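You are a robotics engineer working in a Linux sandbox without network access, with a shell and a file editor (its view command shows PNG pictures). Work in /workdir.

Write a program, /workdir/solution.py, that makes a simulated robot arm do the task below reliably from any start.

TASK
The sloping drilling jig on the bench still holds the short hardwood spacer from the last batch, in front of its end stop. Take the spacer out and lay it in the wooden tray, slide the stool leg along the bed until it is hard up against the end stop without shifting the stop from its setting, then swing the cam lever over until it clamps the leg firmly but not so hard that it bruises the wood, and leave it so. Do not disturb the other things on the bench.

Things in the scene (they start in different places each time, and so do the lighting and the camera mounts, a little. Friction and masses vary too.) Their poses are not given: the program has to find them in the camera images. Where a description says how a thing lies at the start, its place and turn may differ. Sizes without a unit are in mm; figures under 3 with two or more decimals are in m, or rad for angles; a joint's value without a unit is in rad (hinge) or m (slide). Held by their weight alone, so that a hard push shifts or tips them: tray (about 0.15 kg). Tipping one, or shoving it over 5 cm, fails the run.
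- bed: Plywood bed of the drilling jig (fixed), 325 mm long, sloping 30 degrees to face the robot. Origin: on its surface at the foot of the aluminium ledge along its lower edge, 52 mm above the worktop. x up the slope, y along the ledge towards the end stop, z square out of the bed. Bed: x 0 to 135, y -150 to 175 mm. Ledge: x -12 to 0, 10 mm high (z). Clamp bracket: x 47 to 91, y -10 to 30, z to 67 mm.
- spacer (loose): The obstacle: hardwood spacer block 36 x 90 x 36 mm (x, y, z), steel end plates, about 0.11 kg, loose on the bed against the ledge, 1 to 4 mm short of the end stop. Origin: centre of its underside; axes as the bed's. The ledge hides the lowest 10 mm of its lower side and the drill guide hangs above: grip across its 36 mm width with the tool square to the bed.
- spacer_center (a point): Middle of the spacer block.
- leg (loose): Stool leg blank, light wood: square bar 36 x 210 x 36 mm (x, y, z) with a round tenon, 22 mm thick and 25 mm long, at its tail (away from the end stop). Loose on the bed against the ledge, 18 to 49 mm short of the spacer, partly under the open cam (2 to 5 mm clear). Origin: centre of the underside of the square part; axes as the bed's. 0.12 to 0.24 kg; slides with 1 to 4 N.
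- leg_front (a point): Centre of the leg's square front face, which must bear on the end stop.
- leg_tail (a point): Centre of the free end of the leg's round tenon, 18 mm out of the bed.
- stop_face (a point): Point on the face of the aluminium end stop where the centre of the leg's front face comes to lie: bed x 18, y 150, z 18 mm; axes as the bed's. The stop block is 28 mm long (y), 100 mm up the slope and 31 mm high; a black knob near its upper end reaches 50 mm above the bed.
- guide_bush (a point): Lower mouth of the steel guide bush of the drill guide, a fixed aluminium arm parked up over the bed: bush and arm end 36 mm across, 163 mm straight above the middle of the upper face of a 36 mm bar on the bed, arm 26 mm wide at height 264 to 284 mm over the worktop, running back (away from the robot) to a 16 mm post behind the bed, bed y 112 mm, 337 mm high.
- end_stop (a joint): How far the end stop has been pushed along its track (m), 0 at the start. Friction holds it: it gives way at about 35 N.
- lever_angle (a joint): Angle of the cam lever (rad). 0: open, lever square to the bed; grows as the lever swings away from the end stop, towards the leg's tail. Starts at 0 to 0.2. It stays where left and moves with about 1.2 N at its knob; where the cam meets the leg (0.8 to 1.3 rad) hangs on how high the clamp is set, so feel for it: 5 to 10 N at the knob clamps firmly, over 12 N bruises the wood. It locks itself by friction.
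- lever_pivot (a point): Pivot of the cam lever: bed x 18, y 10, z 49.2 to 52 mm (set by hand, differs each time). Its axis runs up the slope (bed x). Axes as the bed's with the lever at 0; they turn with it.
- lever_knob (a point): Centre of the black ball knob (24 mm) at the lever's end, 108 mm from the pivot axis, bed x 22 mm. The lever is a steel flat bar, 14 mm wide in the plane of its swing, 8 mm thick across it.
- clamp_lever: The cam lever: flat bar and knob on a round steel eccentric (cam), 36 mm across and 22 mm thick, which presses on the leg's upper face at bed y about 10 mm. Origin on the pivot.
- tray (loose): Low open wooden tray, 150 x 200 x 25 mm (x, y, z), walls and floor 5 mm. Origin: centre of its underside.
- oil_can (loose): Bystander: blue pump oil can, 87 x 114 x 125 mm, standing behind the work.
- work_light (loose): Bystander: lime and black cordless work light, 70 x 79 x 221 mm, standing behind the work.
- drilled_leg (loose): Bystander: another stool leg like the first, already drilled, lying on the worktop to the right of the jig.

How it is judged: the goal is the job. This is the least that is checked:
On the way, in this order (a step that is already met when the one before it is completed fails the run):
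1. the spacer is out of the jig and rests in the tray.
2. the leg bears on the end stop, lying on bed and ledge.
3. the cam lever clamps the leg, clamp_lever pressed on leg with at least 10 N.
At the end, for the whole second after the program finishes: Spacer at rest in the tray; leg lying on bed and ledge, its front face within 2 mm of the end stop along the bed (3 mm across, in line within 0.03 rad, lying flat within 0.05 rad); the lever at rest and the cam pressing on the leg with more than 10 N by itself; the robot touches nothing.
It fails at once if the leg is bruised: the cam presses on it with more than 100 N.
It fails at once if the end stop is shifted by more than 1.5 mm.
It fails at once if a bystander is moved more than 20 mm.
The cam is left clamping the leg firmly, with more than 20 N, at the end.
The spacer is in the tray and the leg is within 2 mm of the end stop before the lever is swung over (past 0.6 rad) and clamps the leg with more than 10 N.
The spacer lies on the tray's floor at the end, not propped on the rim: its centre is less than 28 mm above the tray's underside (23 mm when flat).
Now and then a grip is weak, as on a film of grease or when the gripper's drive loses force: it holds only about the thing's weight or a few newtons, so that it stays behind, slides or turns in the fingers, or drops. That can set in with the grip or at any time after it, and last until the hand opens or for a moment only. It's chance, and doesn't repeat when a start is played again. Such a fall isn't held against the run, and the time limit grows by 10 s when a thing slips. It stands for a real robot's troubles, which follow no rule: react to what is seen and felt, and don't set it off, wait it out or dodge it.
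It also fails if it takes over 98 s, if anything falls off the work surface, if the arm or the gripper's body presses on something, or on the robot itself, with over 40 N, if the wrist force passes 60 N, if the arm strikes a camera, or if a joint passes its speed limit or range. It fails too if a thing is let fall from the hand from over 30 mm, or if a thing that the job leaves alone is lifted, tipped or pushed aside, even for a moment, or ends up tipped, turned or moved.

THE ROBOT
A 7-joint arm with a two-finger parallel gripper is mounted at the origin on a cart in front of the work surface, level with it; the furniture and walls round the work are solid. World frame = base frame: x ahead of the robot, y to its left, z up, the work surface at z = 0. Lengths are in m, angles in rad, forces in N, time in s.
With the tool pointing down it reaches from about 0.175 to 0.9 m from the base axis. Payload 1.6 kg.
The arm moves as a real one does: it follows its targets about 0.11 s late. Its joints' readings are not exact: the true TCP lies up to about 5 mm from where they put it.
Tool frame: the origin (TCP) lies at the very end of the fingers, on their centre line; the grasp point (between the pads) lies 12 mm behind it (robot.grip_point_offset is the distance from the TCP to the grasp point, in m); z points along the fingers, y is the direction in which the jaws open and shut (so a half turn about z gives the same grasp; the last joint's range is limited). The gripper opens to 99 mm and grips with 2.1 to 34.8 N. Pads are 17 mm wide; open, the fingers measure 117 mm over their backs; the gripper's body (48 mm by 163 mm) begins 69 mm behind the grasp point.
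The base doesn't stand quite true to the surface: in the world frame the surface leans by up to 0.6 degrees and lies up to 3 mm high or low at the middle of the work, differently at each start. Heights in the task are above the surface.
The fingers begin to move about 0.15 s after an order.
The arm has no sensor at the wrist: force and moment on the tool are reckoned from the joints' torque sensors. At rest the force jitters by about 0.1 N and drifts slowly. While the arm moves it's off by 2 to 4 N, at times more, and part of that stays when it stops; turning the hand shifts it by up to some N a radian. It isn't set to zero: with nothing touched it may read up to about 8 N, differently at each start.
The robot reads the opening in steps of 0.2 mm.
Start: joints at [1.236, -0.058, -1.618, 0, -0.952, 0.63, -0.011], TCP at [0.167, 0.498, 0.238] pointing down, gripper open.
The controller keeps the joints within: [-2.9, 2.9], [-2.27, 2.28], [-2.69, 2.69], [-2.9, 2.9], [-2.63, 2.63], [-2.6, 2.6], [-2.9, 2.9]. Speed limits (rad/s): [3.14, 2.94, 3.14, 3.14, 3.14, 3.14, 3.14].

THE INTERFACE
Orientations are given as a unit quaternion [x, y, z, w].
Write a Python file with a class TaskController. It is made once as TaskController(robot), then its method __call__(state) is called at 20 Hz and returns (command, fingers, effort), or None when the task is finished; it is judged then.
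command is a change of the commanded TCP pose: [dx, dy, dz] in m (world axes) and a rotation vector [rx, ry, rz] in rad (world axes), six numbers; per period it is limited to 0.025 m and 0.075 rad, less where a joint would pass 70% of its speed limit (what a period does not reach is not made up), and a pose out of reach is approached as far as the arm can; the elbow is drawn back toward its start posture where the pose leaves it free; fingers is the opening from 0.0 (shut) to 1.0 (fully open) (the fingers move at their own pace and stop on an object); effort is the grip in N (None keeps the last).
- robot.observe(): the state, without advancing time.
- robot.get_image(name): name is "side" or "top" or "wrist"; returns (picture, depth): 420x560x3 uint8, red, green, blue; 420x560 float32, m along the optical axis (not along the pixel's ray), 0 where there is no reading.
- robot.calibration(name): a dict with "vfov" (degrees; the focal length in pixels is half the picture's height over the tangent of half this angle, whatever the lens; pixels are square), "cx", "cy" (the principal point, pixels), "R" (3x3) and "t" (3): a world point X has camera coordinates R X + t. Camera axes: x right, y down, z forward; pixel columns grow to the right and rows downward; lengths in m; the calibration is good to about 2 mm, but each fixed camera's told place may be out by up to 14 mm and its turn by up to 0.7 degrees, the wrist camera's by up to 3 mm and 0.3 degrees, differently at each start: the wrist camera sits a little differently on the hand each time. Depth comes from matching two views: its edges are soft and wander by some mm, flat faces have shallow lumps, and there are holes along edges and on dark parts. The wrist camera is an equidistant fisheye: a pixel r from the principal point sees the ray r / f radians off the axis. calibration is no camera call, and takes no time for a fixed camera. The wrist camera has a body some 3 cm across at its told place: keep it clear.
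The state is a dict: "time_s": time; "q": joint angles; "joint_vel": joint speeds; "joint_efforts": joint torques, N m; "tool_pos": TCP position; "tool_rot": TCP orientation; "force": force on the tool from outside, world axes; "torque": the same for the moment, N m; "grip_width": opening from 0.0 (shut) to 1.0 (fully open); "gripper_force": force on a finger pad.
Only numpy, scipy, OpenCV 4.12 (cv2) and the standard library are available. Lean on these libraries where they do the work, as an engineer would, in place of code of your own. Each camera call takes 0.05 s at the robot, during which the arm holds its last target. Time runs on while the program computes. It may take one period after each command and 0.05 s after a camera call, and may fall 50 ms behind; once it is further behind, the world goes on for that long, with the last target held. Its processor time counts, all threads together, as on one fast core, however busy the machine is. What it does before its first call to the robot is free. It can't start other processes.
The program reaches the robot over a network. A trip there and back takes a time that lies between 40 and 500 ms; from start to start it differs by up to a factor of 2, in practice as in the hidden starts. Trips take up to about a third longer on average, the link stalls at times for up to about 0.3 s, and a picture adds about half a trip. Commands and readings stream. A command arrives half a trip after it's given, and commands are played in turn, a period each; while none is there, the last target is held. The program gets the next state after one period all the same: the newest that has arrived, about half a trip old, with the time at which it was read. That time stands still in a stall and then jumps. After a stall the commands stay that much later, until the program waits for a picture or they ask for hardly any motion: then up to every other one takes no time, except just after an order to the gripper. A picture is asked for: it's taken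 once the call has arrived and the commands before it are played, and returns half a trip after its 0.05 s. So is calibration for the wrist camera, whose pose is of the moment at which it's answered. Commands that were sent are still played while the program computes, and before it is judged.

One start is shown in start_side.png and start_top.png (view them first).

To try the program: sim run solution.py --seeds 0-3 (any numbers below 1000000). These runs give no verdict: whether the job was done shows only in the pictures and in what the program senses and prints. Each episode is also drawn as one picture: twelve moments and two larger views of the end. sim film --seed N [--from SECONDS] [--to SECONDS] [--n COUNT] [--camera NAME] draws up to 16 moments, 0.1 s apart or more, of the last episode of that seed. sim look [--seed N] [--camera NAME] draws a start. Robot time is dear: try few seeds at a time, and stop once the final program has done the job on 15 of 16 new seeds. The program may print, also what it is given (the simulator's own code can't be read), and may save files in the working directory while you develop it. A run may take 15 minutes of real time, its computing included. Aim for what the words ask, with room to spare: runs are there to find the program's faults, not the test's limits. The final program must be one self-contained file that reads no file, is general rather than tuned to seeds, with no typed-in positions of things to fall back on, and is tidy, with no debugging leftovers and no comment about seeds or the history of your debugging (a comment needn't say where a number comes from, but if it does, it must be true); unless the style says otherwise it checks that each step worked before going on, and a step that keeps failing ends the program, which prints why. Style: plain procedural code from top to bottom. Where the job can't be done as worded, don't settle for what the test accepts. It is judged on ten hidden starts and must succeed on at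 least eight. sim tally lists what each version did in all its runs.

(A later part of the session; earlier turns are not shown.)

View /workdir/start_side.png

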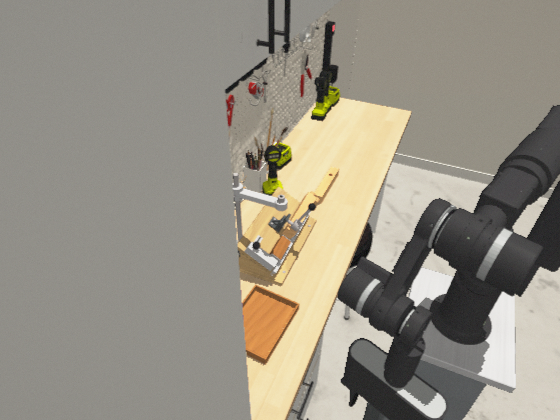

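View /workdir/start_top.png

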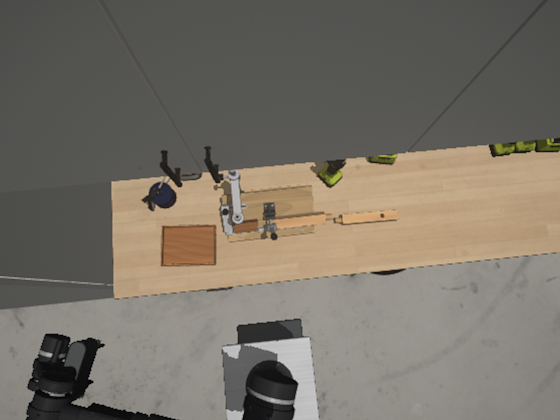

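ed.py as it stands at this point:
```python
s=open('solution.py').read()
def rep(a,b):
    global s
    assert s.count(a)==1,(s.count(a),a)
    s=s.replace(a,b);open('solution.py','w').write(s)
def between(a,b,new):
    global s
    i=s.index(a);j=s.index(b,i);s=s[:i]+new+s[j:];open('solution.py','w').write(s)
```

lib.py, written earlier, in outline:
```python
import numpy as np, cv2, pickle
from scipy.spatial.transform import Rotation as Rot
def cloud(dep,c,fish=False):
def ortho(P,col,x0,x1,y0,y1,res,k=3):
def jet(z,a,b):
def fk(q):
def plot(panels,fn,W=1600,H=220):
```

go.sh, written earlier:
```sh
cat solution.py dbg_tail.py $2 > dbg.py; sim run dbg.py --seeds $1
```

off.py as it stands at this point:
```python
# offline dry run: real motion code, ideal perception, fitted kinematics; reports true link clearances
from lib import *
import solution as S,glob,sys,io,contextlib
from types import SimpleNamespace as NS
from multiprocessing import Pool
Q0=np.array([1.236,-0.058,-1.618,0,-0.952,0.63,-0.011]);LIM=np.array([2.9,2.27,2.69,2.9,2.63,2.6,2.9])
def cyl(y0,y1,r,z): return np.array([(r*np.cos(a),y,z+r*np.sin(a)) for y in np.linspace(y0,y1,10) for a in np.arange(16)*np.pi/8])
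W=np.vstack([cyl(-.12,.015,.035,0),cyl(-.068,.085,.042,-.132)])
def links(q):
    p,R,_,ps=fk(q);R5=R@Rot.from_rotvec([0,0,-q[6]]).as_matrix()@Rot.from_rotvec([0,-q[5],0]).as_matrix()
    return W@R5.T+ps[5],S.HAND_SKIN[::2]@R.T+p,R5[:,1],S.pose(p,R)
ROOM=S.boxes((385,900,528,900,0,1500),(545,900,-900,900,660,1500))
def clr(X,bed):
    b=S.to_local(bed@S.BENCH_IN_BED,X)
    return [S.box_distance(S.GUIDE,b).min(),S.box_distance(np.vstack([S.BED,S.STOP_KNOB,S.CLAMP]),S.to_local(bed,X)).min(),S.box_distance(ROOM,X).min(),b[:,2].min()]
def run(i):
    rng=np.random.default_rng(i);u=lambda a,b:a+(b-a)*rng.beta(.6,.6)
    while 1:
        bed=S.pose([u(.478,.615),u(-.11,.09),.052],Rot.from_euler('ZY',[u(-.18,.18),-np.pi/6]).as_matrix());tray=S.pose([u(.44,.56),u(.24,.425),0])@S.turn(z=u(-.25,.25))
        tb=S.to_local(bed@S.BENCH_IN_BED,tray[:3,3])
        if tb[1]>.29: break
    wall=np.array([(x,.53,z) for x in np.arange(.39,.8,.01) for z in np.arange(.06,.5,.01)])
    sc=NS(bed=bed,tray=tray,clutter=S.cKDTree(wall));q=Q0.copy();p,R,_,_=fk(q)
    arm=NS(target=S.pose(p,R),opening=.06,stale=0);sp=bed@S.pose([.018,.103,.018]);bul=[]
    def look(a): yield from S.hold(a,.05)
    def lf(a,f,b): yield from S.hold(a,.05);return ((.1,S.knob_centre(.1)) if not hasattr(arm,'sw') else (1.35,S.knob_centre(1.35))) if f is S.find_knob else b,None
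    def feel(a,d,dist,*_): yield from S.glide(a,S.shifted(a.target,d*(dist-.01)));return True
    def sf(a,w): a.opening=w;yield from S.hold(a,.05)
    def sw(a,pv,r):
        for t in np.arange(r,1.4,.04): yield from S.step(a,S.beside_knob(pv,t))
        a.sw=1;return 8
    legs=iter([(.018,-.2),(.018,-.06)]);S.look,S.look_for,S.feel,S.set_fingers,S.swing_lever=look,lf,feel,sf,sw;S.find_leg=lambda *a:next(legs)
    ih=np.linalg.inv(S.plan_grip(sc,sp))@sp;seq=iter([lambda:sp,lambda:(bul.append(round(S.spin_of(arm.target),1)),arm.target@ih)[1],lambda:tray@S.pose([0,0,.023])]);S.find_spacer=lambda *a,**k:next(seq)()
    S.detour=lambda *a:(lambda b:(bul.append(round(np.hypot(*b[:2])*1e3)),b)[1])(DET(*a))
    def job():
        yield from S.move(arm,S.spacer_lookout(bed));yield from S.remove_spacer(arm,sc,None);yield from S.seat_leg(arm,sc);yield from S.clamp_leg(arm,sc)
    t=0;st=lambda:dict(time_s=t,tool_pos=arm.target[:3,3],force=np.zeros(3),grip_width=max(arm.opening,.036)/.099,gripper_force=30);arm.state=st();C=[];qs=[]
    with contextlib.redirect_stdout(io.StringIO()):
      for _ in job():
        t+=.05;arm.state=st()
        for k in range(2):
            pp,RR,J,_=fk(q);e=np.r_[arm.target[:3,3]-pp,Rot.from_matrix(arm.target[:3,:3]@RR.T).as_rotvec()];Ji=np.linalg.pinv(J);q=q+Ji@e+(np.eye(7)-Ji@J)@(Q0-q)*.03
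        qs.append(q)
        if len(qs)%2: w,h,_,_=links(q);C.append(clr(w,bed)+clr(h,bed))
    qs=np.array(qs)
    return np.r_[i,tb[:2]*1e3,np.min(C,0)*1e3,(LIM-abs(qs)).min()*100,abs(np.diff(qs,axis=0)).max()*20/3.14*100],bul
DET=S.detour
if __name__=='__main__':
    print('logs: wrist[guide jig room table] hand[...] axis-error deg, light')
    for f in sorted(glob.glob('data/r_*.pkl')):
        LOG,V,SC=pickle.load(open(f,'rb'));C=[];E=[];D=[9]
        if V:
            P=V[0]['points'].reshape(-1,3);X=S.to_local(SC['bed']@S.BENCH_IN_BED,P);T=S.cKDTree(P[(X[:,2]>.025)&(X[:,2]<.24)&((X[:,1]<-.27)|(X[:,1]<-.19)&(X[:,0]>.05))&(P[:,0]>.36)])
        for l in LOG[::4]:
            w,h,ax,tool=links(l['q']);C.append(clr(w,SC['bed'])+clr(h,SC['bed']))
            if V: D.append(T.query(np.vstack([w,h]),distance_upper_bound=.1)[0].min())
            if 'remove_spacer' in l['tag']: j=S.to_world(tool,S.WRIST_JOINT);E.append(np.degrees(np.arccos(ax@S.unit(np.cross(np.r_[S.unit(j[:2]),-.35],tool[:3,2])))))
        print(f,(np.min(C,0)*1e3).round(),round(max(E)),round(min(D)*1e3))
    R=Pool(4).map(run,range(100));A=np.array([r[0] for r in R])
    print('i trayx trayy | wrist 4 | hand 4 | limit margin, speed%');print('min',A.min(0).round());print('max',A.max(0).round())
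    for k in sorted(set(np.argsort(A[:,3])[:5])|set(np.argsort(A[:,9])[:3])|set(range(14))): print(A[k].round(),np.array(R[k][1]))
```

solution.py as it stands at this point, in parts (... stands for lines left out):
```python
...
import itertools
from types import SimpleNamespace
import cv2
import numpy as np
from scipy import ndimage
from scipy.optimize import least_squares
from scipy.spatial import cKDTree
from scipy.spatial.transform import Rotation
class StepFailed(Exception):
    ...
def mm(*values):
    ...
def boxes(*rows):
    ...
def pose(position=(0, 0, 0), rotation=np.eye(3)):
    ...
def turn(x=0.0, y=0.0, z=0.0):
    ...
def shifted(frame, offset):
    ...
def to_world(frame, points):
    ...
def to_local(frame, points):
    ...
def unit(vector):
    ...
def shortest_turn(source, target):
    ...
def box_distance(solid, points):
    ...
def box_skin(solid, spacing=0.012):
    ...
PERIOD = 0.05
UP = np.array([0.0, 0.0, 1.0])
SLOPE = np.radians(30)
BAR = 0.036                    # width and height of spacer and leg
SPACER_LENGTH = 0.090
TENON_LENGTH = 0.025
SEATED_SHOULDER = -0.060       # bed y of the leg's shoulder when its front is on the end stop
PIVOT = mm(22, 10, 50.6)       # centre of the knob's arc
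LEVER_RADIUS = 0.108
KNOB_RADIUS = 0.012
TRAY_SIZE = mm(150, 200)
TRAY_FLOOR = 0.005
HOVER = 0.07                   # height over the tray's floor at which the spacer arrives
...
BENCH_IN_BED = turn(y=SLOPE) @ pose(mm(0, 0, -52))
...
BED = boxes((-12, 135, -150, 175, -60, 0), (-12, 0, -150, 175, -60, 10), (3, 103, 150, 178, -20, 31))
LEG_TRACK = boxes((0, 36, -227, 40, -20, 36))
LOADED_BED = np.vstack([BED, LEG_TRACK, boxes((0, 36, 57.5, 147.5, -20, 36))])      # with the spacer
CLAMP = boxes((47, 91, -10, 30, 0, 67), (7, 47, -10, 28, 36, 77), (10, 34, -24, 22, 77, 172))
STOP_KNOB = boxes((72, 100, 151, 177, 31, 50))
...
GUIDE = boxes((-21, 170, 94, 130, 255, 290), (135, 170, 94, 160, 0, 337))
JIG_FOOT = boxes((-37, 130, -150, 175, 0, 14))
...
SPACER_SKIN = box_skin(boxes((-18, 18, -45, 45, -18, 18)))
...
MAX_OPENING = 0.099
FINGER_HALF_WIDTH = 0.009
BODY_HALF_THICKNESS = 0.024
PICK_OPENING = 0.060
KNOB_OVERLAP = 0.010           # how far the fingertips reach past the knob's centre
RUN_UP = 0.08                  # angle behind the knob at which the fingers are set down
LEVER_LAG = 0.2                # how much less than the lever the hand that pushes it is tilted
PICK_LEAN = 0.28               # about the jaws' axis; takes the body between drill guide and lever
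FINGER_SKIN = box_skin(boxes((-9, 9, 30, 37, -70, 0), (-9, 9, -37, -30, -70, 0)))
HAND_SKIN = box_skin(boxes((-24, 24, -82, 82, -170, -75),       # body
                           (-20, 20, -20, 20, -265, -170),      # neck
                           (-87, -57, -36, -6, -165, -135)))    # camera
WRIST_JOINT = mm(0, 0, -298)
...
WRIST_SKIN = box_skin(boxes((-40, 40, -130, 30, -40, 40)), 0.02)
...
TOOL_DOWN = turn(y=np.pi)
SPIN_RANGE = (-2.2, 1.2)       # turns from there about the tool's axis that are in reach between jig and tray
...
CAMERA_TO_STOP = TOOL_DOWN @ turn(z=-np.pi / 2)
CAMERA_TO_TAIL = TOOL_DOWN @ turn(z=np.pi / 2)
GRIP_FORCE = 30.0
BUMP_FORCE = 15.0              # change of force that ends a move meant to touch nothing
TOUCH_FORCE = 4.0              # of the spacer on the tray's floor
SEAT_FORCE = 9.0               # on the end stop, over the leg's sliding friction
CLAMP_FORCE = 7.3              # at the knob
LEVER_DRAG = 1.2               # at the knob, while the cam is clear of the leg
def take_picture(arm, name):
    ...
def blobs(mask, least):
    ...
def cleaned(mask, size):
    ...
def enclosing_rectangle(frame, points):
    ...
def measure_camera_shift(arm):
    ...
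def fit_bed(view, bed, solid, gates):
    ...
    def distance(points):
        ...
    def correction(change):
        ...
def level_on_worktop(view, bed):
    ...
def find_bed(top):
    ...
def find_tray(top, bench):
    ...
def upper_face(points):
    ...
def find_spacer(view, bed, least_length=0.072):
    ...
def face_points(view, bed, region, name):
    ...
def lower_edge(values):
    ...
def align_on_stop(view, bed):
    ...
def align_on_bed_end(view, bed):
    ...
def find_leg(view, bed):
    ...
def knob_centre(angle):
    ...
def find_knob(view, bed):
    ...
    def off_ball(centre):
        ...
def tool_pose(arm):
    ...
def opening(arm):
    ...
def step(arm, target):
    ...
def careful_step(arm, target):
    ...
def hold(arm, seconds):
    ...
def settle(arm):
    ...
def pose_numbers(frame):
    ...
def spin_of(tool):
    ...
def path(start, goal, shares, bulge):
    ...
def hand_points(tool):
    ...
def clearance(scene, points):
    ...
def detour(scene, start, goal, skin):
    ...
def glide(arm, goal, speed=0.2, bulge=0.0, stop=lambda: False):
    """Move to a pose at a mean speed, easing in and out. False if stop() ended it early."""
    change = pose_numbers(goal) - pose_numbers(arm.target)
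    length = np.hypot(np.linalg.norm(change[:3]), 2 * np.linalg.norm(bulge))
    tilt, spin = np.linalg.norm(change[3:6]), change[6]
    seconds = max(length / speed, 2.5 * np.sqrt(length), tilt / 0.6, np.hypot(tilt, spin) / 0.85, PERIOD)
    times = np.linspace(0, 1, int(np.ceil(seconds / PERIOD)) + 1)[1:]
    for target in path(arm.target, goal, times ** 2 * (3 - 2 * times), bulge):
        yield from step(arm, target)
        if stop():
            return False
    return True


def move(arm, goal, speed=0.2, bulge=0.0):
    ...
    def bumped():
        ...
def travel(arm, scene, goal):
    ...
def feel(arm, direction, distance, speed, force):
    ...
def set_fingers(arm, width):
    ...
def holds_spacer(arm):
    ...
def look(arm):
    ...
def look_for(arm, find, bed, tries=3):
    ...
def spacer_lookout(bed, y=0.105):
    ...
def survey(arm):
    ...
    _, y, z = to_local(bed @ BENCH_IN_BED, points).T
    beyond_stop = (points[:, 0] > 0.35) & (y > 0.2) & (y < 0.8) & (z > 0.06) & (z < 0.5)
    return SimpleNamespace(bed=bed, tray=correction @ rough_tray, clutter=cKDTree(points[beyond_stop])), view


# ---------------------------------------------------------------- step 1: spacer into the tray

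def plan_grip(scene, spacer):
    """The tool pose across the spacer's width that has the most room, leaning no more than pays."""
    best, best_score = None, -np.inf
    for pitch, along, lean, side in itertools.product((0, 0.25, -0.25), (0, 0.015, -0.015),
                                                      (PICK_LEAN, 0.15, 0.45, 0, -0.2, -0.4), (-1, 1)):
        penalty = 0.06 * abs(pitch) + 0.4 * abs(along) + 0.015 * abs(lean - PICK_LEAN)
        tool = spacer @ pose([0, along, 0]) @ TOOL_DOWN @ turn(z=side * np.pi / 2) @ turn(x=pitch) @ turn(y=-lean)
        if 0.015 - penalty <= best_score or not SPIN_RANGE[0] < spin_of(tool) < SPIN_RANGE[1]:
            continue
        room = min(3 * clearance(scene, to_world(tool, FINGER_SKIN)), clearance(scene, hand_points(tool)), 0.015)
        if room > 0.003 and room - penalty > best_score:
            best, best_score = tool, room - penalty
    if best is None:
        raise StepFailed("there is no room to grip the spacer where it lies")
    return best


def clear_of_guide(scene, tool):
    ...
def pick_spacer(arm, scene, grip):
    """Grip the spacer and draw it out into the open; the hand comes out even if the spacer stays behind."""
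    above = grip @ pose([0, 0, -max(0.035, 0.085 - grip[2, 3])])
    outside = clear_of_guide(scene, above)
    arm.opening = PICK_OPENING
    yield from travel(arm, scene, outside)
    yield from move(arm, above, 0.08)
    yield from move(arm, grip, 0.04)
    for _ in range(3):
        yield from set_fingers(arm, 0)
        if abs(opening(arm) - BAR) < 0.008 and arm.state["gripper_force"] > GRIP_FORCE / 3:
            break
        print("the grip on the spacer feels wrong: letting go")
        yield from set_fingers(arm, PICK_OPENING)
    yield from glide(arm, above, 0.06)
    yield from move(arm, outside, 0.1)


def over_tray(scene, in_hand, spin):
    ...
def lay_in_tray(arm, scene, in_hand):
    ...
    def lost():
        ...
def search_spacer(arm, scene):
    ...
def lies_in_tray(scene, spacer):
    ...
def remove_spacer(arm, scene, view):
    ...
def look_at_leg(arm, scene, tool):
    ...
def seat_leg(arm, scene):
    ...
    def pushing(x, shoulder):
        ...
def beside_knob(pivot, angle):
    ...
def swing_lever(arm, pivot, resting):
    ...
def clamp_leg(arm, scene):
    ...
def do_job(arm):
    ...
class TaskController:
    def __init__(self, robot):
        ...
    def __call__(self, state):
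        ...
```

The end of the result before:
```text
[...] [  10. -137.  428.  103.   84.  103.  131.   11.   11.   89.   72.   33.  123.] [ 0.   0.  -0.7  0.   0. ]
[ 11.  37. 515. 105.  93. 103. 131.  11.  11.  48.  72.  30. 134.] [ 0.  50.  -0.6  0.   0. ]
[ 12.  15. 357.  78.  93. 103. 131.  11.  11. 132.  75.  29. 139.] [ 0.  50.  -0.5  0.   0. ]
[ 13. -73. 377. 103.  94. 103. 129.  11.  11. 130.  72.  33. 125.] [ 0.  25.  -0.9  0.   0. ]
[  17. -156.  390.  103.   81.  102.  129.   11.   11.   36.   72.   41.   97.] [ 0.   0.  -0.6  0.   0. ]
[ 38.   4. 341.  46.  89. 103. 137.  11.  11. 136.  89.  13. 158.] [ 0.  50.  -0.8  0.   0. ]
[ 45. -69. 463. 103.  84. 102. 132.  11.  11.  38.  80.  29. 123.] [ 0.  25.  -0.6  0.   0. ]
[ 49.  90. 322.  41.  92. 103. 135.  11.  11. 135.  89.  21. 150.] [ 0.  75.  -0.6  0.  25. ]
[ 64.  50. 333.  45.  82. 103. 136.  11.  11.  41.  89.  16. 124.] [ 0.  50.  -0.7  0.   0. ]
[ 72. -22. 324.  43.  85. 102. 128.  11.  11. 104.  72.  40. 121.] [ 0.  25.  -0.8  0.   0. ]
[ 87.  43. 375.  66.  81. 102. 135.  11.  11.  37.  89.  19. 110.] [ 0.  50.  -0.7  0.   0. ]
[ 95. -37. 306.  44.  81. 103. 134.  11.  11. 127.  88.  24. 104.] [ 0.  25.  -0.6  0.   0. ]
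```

```bash
cd /workdir; python3 - <<'E'
from ed import *
rep("def plan_grip(scene, spacer):",'''def lifted(grip):
    """The tool drawn back along its axis until the spacer clears the ledge and the tray's rim."""
    return grip @ pose([0, 0, -max(0.035, 0.085 - grip[2, 3])])


def plan_grip(scene, spacer):''')
rep("""        room = min(3 * clearance(scene, to_world(tool, FINGER_SKIN)), clearance(scene, hand_points(tool)), 0.015)
""","""        room = min(3 * clearance(scene, to_world(tool, FINGER_SKIN)), clearance(scene, hand_points(tool)),
                   clearance(scene, hand_points(lifted(tool))), 0.015)
""")
rep("    above = grip @ pose([0, 0, -max(0.035, 0.085 - grip[2, 3])])\n","    above = lifted(grip)\n")
rep('"""The tool pose across the spacer\'s width that has the most room, leaning no more than pays."""','"""The tool pose across the spacer\'s width with the most room, preferring a central grip, pads flat on it."""')
E
sed -i 's/np.arange(r,1.4,.04)/np.r_[np.arange(r-.08,.5,.0125),np.arange(.5,1.4,.03)]/; s/range(100))/range(40))/; s/in sorted(glob.glob(.data\/r_\*.pkl.))/in []/' off.py; OMP_NUM_THREADS=1 python3 off.py | head -4
sh go.sh 14,8 | grep -v -E "align|camera_shift"; sh go.sh 6,9 x_drop.py | grep -v -E "align|camera_shift"
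```

```text
logs: wrist[guide jig room table] hand[...] axis-error deg, light
i trayx trayy | wrist 4 | hand 4 | limit margin, speed%
min [   0. -200.  299.   46.   81.  100.  131.   11.   11.   36.   72.   10.   52.]
max [ 39. 116. 515. 105.  95. 103. 141.  11.  11. 136.  89.  43.  81.]
seed 14: ran (64.49 s, 1.03 s of it while the program computed)
  peaks (forces smoothed over 0.04 s; joint_speed as a share of its limit): {'wrist_N': 10.41, 'joint_speed': 0.7}
  printed:
    key 54069
    5.5 find_spacer [ 16.4 103.9  17.7  -0.6  -0.1  -0.4]
    5.5 plan_grip [  16.4  103.9   17.7  -90.6   15.6 -179.9] clr 0.010
    9.7 over_tray [ 496.   345.9   19.8 -172.9   16.1 -179.6] clr 0.030
    9.7 detour [-0.0493 -0.0082  0.0125] room 0.019
    12.7 find_spacer [  4.2  -1.7  92.8 -89.1   0.    0.2]
    12.7 over_tray [ 491.8  345.9   20.4 -173.3   16.  -179.5] clr 0.030
    22.0 find_spacer [ -5.1   0.3  23.1 -88.8  -0.8  -0. ]
    26.1 find_leg [ 0.0159 -0.1859]
    38.5 find_leg [ 0.0174 -0.0629]
    41.1 find_knob [ 0.1296  0.0225 -0.0038  0.1566]
    60.5 find_knob [ 1.1298  0.0223 -0.0884  0.097 ]
    63.0 find_knob [ 1.1188  0.0226 -0.0878  0.0981]
    the lever is at 1.12 rad, set with 7.4 N at the knob
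    done: spacer in the tray, leg on the end stop and clamped
seed 8: ran (60.06 s, 1.02 s of it while the program computed)
  peaks (forces smoothed over 0.04 s; joint_speed as a share of its limit): {'wrist_N': 11.86, 'joint_speed': 0.6}
  printed:
    key 21291
    4.8 find_spacer [ 17.4 103.1  17.9   0.2  -0.1  -0.1]
    4.8 plan_grip [  17.4  103.1   17.9  -89.8   15.9 -179.9] clr 0.011
    9.0 over_tray [ 469.   412.    18.8 -134.6   15.6 -179.8] clr 0.030
    9.0 detour [-0.025   0.0003  0.0063] room 0.019
    11.1 find_spacer [  3.5   2.3  92.9 -44.7   0.   -0.4]
    11.1 over_tray [ 465.   408.7   18.9 -134.9   16.  -179.8] clr 0.030
    19.8 find_spacer [ -3.9  -3.9  23.9 -46.1  -0.3  -0.3]
    23.7 find_leg [ 0.0173 -0.1905]
    35.4 find_leg [ 0.0177 -0.0623]
    37.8 find_knob [ 0.2176  0.0233 -0.0131  0.1551]
    56.2 find_knob [ 1.0431  0.0233 -0.0832  0.1049]
    58.6 find_knob [ 1.0208  0.023  -0.0818  0.1069]
    the lever is at 1.02 rad, set with 7.4 N at the knob
    done: spacer in the tray, leg on the end stop and clamped
seed 8 drawn, picture: /workdir/pics/film_44_8.png
seed 14 drawn, picture: /workdir/pics/film_44_14.png
2 run
14 54069 pick 5 | lay_ 11 | sear 3 | seat 12 | swin 9 | pad 0.45->3.23 q3 -2.43 q7 -2.17..1.82
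8 21291 pick 4 | lay_ 12 | sear 3 | seat 13 | swin 9 | pad 0.46->3.41 q3 -2.41 q7 -1.66..2.11
seed 6: ran (81.26 s, 1.06 s of it while the program computed)
  peaks (forces smoothed over 0.04 s; joint_speed as a share of its limit): {'wrist_N': 12.18, 'joint_speed': 0.43}
  printed:
    key 92178
    5.2 find_spacer [ 17.7 103.8  17.9  -0.1   0.7  -0.1]
    5.2 plan_grip [ 17.7 103.8  17.9 -90.3  15.9 179.3] clr 0.011
    11.6 find_spacer [17.1 99.6 17.8 -0.1  0.3 -0.4]
    the spacer is not lying in the tray: fetching it again
    11.6 plan_grip [ 17.1  99.6  17.8 -90.2  15.6 179.7] clr 0.009
    14.6 FORCED DROP [0.0172 0.0916 0.0462]
    15.4 over_tray [ 474.5  311.5   25.  -168.5   15.5 -180. ] clr 0.030
    15.4 detour [-0.0245 -0.0045  0.0065] room 0.016
    17.7 find_spacer None
    19.3 find_spacer None
    20.8 find_spacer [-120.6   81.7   30.3   -7.4   29.8   -3.7]
    the spacer is not lying in the tray: fetching it again
    20.8 plan_grip [-120.6   81.7   30.3  -95.6   -3.2  150.2] clr 0.023
    25.1 over_tray [ 474.5  311.5   25.  -123.5   -0.4  179.6] clr 0.030
    25.1 detour [-0.0245 -0.0045  0.0065] room 0.015
    27.2 find_spacer [  3.    3.5  93.8 -45.    0.3   0. ]
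    27.2 over_tray [ 471.4  307.2   24.5 -123.5   -0.4  180. ] clr 0.030
    35.8 find_spacer [ -4.   -3.8  23.8 -45.    0.2  -0.2]
    39.7 find_leg [ 0.0171 -0.1748]
    52.4 find_leg [ 0.0173 -0.0624]
    54.8 find_knob [ 0.199   0.0233 -0.0114  0.157 ]
    77.5 find_knob [ 1.2925  0.0235 -0.096   0.0809]
    79.8 find_knob [ 1.2692  0.024  -0.0949  0.0832]
    the lever is at 1.27 rad, set with 7.4 N at the knob
    done: spacer in the tray, leg on the end stop and clamped
seed 9: ran (75.81 s, 1.21 s of it while the program computed)
  peaks (forces smoothed over 0.04 s; joint_speed as a share of its limit): {'wrist_N': 11.39, 'joint_speed': 0.7}
  printed:
    key 88767
    5.2 find_spacer [ 17.2 104.8  17.8  -0.3   0.3  -0.1]
    5.2 plan_grip [ 17.2 104.8  17.8 -90.3  15.9 179.7] clr 0.010
    9.4 over_tray [ 484.7  371.6   20.7 -168.9   15.6 -179.9] clr 0.030
    9.4 detour [-0.0494 -0.0068  0.0129] room 0.020
    10.0 FORCED DROP [-0.0342  0.1531  0.0882]
    12.9 find_spacer [-114.  -143.7   18.2    2.5    0.6   -1. ]
    the spacer is not lying in the tray: fetching it again
    12.9 plan_grip [-114.  -143.7   18.2  -87.3  -12.5  179.4] clr 0.025
    18.0 over_tray [ 484.7  371.6   20.7 -123.9  -11.8  179.8] clr 0.030
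    19.8 find_spacer [  2.9   3.   92.7 -45.6  -0.1   0.8]
    19.8 over_tray [ 481.9  367.6   21.3 -123.2  -12.7  179.6] clr 0.030
    28.6 find_spacer [ -1.7  -2.1  22.7 -44.    0.5  -0.4]
    32.9 find_leg [ 0.0166 -0.1982]
    45.5 find_leg [ 0.0172 -0.0635]
    48.0 find_knob [ 0.1868  0.0224 -0.0103  0.1579]
    72.0 find_knob [ 1.3618  0.0233 -0.0973  0.0733]
    74.4 find_knob [ 1.3435  0.0234 -0.0967  0.0753]
    the lever is at 1.34 rad, set with 7.4 N at the knob
    done: spacer in the tray, leg on the end stop and clamped
seed 6 drawn, picture: /workdir/pics/film_46_6.png
seed 9 drawn, picture: /workdir/pics/film_46_9.png
2 run
6 92178 pick 4 | sear 3 | pick 4 | lay_ 0 | sear 4 | pick 5 | lay_ 15 | sear 3 | seat 11 | swin 8 | pad 0.39->3.66 q3 -2.34 q7 -2.27..1.44
9 88767 pick 4 | lay_ 3 | sear 3 | pick 4 | lay_ 11 | sear 3 | seat 12 | swin 8 | pad 0.42->3.61 q3 -2.44 q7 -2.15..1.68
```

```bash
cd /workdir; python3 - <<'E'
from ed import *
rep("np.hypot(tilt, spin) / 0.85","np.hypot(tilt, spin) / 0.7")
import ast,re
src=open('solution.py').read()
for n in ast.parse(src).body:
    for nm in ([n.name] if hasattr(n,'name') else [t.id for t in getattr(n,'targets',[])]):
        if len(re.findall(r'\b'+nm+r'\b',src))<2: print('used once:',nm)
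E
sed -n '/^def swing_lever/,$p' solution.py; sim run solution.py --seeds 100-103
```

```text
used once: TaskController
def swing_lever(arm, pivot, resting):
    """Push the knob on from its resting angle until it resists with the clamping force. Returns the force reached.

    The force reading drifts as the hand turns, so it is taken relative to the stretch of free swing just
    behind, where the knob needed only the lever's own drag. The two fingers share the load, so their own
    reading gives a second, quieter measure, which is averaged in as far as the two agree.
    """
    angles, forces = [], []
    angle, load = resting - RUN_UP, 0.0
    while angle < 1.55 and load < CLAMP_FORCE:
        if angle < 0.7:
            rate = np.interp(angle, [0.45, 0.6], [0.25, 0.05])
        elif abs(angle - resting) < 0.025:
            rate = 0.006    # a cam that is already tight resists all at once
        else:
            rate = np.interp(load, [2.0, 3.5], [0.05, 0.012])
        angle += rate * PERIOD
        yield from careful_step(arm, beside_knob(pivot, angle))
        angles.append(angle)
        forces.append(arm.state["force"])
        first, last = np.searchsorted(angles, [angle - 0.28, angle - 0.11])
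        extra = np.mean(forces[-4:], axis=0) - np.median(forces[first:max(last, 8)], axis=0)
        contact = to_world(arm.target, np.array([-FINGER_HALF_WIDTH, 0, -KNOB_OVERLAP])) - pivot[:3, 3]
        load = LEVER_DRAG - np.cross(contact, extra) @ pivot[:3, 0] / LEVER_RADIUS
        load += np.clip(2 * arm.state["gripper_force"] - load, -2.5, 2.5) / 2
        if np.linalg.norm(extra) > BUMP_FORCE:
            break
    return load


def clamp_leg(arm, scene):
    """Swing the lever over by feel, and see that it stays there when the hand is taken away."""
    yield from move(arm, scene.bed @ pose(mm(15, -70, 200)) @ CAMERA_TO_TAIL)
    yield from move(arm, scene.bed @ pose(mm(22, 35, 200)) @ turn(x=0.1) @ CAMERA_TO_TAIL)
    (angle, knob), _ = yield from look_for(arm, find_knob, scene.bed)
    for _ in range(3):
        pivot = scene.bed @ pose(PIVOT + knob - knob_centre(angle))
        start = beside_knob(pivot, angle - RUN_UP)
        yield from move(arm, start @ pose([0, 0, -0.04]))
        yield from move(arm, start, 0.07)
        yield from settle(arm)
        load = yield from swing_lever(arm, pivot, angle)
        (pressed, _), _ = yield from look_for(arm, find_knob, scene.bed)
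        yield from glide(arm, arm.target @ pose([0.012, 0, 0]), 0.015)
        yield from settle(arm)
        yield from move(arm, arm.target @ pose([0, 0, -0.04]))
        (angle, knob), _ = yield from look_for(arm, find_knob, scene.bed)
        if load >= CLAMP_FORCE and angle > 0.75 and pressed - angle < 0.04:
            print(f"the lever is at {angle:.2f} rad, set with {load:.1f} N at the knob")
            return
        print("the lever is not clamping the leg: swinging it again")
    raise StepFailed("the lever could not be made to clamp the leg")


# ---------------------------------------------------------------- the job

def do_job(arm):
    arm.target = tool_pose(arm)
    try:
        scene, view = yield from survey(arm)
        yield from remove_spacer(arm, scene, view)
        yield from seat_leg(arm, scene)
        yield from clamp_leg(arm, scene)
        print("done: spacer in the tray, leg on the end stop and clamped")
    except StepFailed as reason:
        print("gave up:", reason)


class TaskController:
    def __init__(self, robot):
        self.arm = SimpleNamespace(robot=robot, state=None, stale=0, target=None,
                                   opening=MAX_OPENING, camera_shift=np.zeros(3))
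        self.job = do_job(self.arm)

    def __call__(self, state):
        self.arm.state = state
        return next(self.job, None)
seed 100: ran (64.51 s, 0.89 s of it while the program computed)
  peaks (forces smoothed over 0.04 s; joint_speed as a share of its limit): {'wrist_N': 11.73, 'joint_speed': 0.41}
  printed:
    the lever is at 1.17 rad, set with 7.4 N at the knob
    done: spacer in the tray, leg on the end stop and clamped
seed 101: ran (63.71 s, 0.82 s of it while the program computed)
  peaks (forces smoothed over 0.04 s; joint_speed as a share of its limit): {'wrist_N': 10.85, 'joint_speed': 0.66}
  printed:
    the lever is at 0.98 rad, set with 7.3 N at the knob
    done: spacer in the tray, leg on the end stop and clamped
seed 102: ran (64.74 s, 0.87 s of it while the program computed)
  peaks (forces smoothed over 0.04 s; joint_speed as a share of its limit): {'wrist_N': 10.92, 'joint_speed': 0.63}
  printed:
    the lever is at 1.18 rad, set with 7.4 N at the knob
    done: spacer in the tray, leg on the end stop and clamped
seed 103: ran (63.28 s, 0.88 s of it while the program computed)
  peaks (forces smoothed over 0.04 s; joint_speed as a share of its limit): {'wrist_N': 10.36, 'joint_speed': 0.7}
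  printed:
    the lever is at 1.06 rad, set with 7.3 N at the knob
    done: spacer in the tray, leg on the end stop and clamped
seed 100 drawn, picture: /workdir/pics/film_50_100.png
seed 101 drawn, picture: /workdir/pics/film_50_101.png
seed 102 drawn, picture: /workdir/pics/film_50_102.png
seed 103 drawn, picture: /workdir/pics/film_50_103.png
4 run
```

```bash
cd /workdir; sim run solution.py --seeds 104-109 | grep -v printed; cat > mont.py <<'E'
import cv2,glob,sys,numpy as np,os
ims=[]
for s in range(int(sys.argv[1]),int(sys.argv[2])+1):
    I=cv2.imread(max(glob.glob('pics/film_*_%d.png'%s),key=os.path.getmtime))
    J=np.hstack([I[720:1000,120:400],cv2.resize(I[815:1005,700:1080],(560,280),interpolation=cv2.INTER_CUBIC)]);cv2.putText(J,str(s),(5,20),0,.7,(255,255,255),2);ims.append(J)
cv2.imwrite('c.png',np.vstack([np.hstack(ims[i:i+2]) for i in range(0,len(ims),2)]))
E
python3 mont.py 100 109
```

View /workdir/c.png

```text
seed 104: ran (64.34 s, 0.86 s of it while the program computed)
  peaks (forces smoothed over 0.04 s; joint_speed as a share of its limit): {'wrist_N': 12.18, 'joint_speed': 0.5}
    the lever is at 1.12 rad, set with 7.3 N at the knob
    done: spacer in the tray, leg on the end stop and clamped
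seed 105: ran (72.03 s, 0.9 s of it while the program computed)
  peaks (forces smoothed over 0.04 s; joint_speed as a share of its limit): {'wrist_N': 11.53, 'joint_speed': 0.48}
    the lever is at 1.29 rad, set with 7.3 N at the knob
    done: spacer in the tray, leg on the end stop and clamped
seed 106: ran (61.73 s, 0.94 s of it while the program computed)
  peaks (forces smoothed over 0.04 s; joint_speed as a share of its limit): {'wrist_N': 12.01, 'joint_speed': 0.57}
    the lever is at 1.06 rad, set with 7.4 N at the knob
    done: spacer in the tray, leg on the end stop and clamped
seed 107: ran (65.78 s, 0.91 s of it while the program computed)
  peaks (forces smoothed over 0.04 s; joint_speed as a share of its limit): {'wrist_N': 12.62, 'joint_speed': 0.69}
    the lever is at 1.21 rad, set with 7.3 N at the knob
    done: spacer in the tray, leg on the end stop and clamped
seed 108: ran (66.1 s, 0.88 s of it while the program computed)
  peaks (forces smoothed over 0.04 s; joint_speed as a share of its limit): {'wrist_N': 9.5, 'joint_speed': 0.7}
    the lever is at 1.33 rad, set with 7.4 N at the knob
    done: spacer in the tray, leg on the end stop and clamped
seed 109: ran (67.53 s, 0.92 s of it while the program computed)
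  peaks (forces smoothed over 0.04 s; joint_speed as a share of its limit): {'wrist_N': 12.97, 'joint_speed': 0.59}
    the lever is at 1.07 rad, set with 7.4 N at the knob
    done: spacer in the tray, leg on the end stop and clamped
seed 104 drawn, picture: /workdir/pics/film_56_104.png
seed 105 drawn, picture: /workdir/pics/film_56_105.png
seed 106 drawn, picture: /workdir/pics/film_56_106.png
seed 107 drawn, picture: /workdir/pics/film_56_107.png
seed 108 drawn, picture: /workdir/pics/film_56_108.png
seed 109 drawn, picture: /workdir/pics/film_56_109.png
6 run
```

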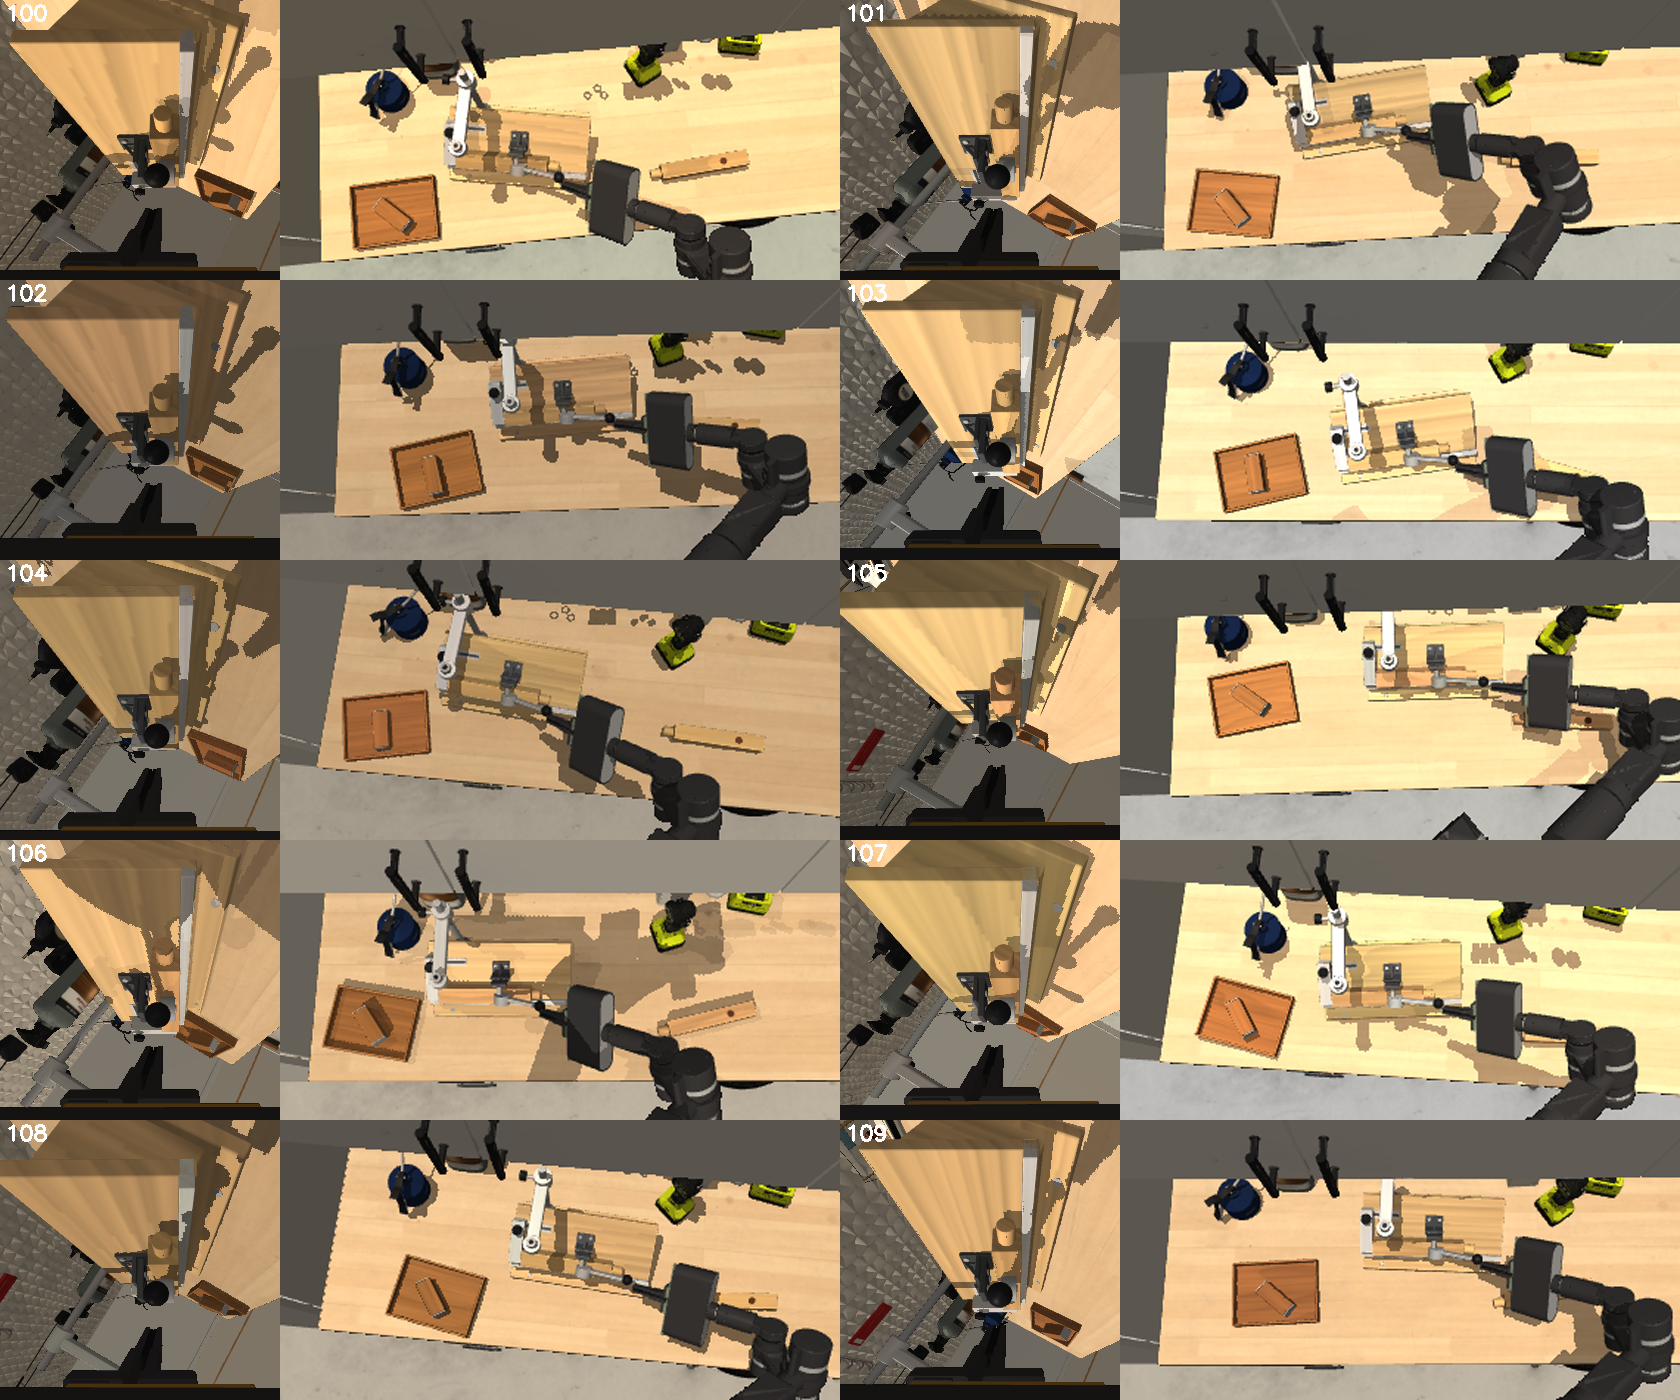

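```bash
cd /workdir; python3 - <<'E'
from lib import *
import off,solution as S
for k in (54069,88767,21291):
    LOG,V,SC=pickle.load(open('data/r_%d.pkl'%k,'rb'));v=np.array([abs(l['joint_vel']) for l in LOG]);i,j=np.unravel_index(v.argmax(),v.shape)
    C=[off.clr(w,SC['bed'])+off.clr(h,SC['bed']) for w,h,_,_ in (off.links(l['q']) for l in LOG[i-10:i+40])]
    print(k,'joint',j+1,v.max().round(2),LOG[i]['time_s'],LOG[i-4]['tag'],'periods>2.1:',(v.max(1)>2.1).sum(),'clear mm',(np.min(C,0)*1e3).round())
E
sim run solution.py --seeds 110-115 | grep -v -E "printed|drawn"; python3 mont.py 110 115
```

View /workdir/c.png

```text
54069 joint 7 2.21 10.8417 ['do_job', 'remove_spacer', 'lay_in_tray', 'glide', 'step'] periods>2.1: 8 clear mm [ 89. 152. 141. 281.  22.  31.  99. 131.]
88767 joint 7 2.21 10.525 ['do_job', 'remove_spacer', 'lay_in_tray', 'glide', 'step'] periods>2.1: 9 clear mm [100. 152. 227. 285.  22.  38. 175. 133.]
21291 joint 7 1.87 9.6167 ['do_job', 'remove_spacer', 'lay_in_tray', 'glide', 'step'] periods>2.1: 0 clear mm [ 61. 133. 133. 292.  19.  16.  56. 124.]
seed 110: ran (64.7 s, 0.91 s of it while the program computed)
  peaks (forces smoothed over 0.04 s; joint_speed as a share of its limit): {'wrist_N': 13.38, 'joint_speed': 0.58}
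    the lever is at 1.14 rad, set with 7.3 N at the knob
    done: spacer in the tray, leg on the end stop and clamped
seed 111: ran (62.83 s, 0.92 s of it while the program computed)
  peaks (forces smoothed over 0.04 s; joint_speed as a share of its limit): {'wrist_N': 12.53, 'joint_speed': 0.57}
    the lever is at 1.22 rad, set with 7.3 N at the knob
    done: spacer in the tray, leg on the end stop and clamped
seed 112: ran (67.74 s, 0.91 s of it while the program computed)
  peaks (forces smoothed over 0.04 s; joint_speed as a share of its limit): {'wrist_N': 13.01, 'joint_speed': 0.5}
    the lever is at 1.31 rad, set with 7.3 N at the knob
    done: spacer in the tray, leg on the end stop and clamped
seed 113: ran (67.66 s, 0.77 s of it while the program computed)
  peaks (forces smoothed over 0.04 s; joint_speed as a share of its limit): {'wrist_N': 11.7, 'joint_speed': 0.63}
    the lever is at 1.24 rad, set with 7.5 N at the knob
    done: spacer in the tray, leg on the end stop and clamped
seed 114: ran (60.61 s, 0.87 s of it while the program computed)
  peaks (forces smoothed over 0.04 s; joint_speed as a share of its limit): {'wrist_N': 12.29, 'joint_speed': 0.64}
    the lever is at 1.03 rad, set with 7.4 N at the knob
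    done: spacer in the tray, leg on the end stop and clamped
seed 115: ran (62.88 s, 0.86 s of it while the program computed)
  peaks (forces smoothed over 0.04 s; joint_speed as a share of its limit): {'wrist_N': 13.08, 'joint_speed': 0.61}
    the lever is at 1.07 rad, set with 7.4 N at the knob
    done: spacer in the tray, leg on the end stop and clamped
6 run
```

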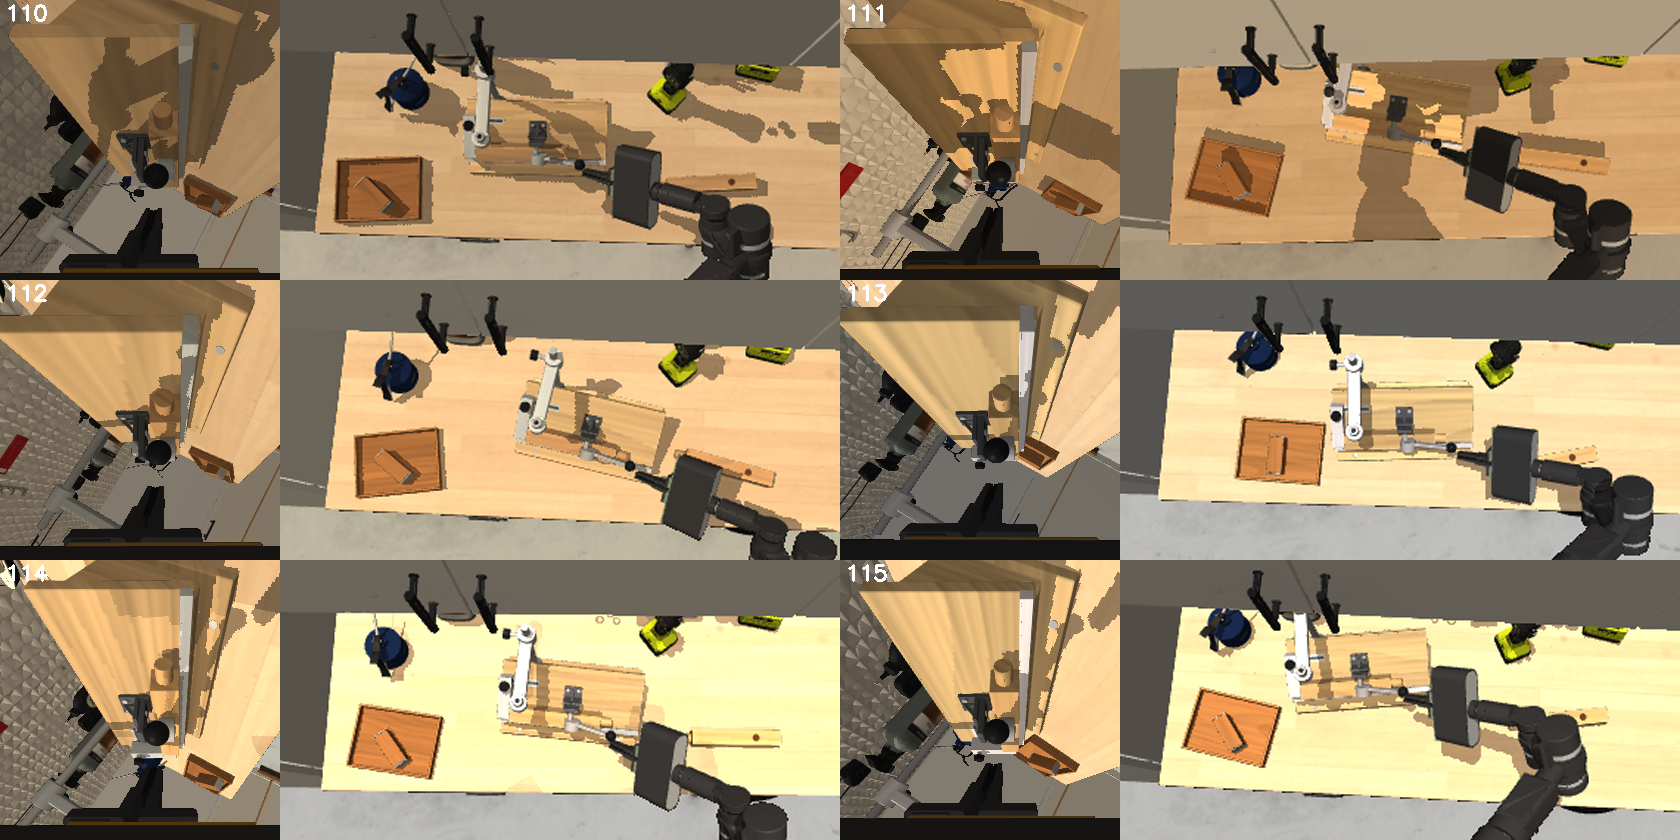

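```bash
cd /workdir; sim tally; mkdir -p dev; for f in *.py *.sh *.txt a.png b.png c.png d.png data; do [ "$f" != solution.py ] && mv "$f" dev/; done; rm -rf __pycache__; ls; grep -n -i -E "seed|pickle|open\(|debug" solution.py; wc -l solution.py
```

```text
versions 1-1: 6 runs
version 2, probe1.py: 1 runs, on seeds 3; peak wrist force 1 N, highest fall 0 mm, largest shift of a thing to be left alone 0 mm
version 3, probe2.py: 18 runs, on seeds 6-23; peak wrist force 0 N, highest fall 0 mm, largest shift of a thing to be left alone 0 mm
version 4, dbg.py: 1 runs, on seeds 3; peak wrist force 16 N, highest fall 0 mm, largest shift of a thing to be left alone 0 mm
version 5, dbg.py: 1 runs, on seeds 3; peak wrist force 11 N, highest fall 0 mm, largest shift of a thing to be left alone 0 mm
version 6, dbg.py: 3 runs, on seeds 2,8,16; peak wrist force 12 N, highest fall 0 mm, largest shift of a thing to be left alone 0 mm
version 7, dbg.py: 1 runs, on seeds 7; peak wrist force 14 N, highest fall 0 mm, largest shift of a thing to be left alone 0 mm
version 8, dbg.py: 4 runs, on seeds 0-1,4-5; peak wrist force 15 N, highest fall 56 mm, largest shift of a thing to be left alone 0 mm
version 9, dbg.py: 3 runs, on seeds 1,10-11; peak wrist force 13 N, highest fall 55 mm, largest shift of a thing to be left alone 0 mm
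version 10, dbg.py: 4 runs, on seeds 11,14,20,23; peak wrist force 12 N, highest fall 0 mm, largest shift of a thing to be left alone 0 mm
version 11, dbg.py: 2 runs, on seeds 8,14; peak wrist force 12 N, highest fall 0 mm, largest shift of a thing to be left alone 0 mm
version 12, dbg.py: 2 runs, on seeds 6,9; peak wrist force 12 N, highest fall 63 mm, largest shift of a thing to be left alone 0 mm
version 13, solution.py as it stands: 16 runs, on seeds 100-115; peak wrist force 13 N, highest fall 0 mm, largest shift of a thing to be left alone 0 mm
dev
pics
solution.py
start_side.png
start_top.png
803 solution.py
```

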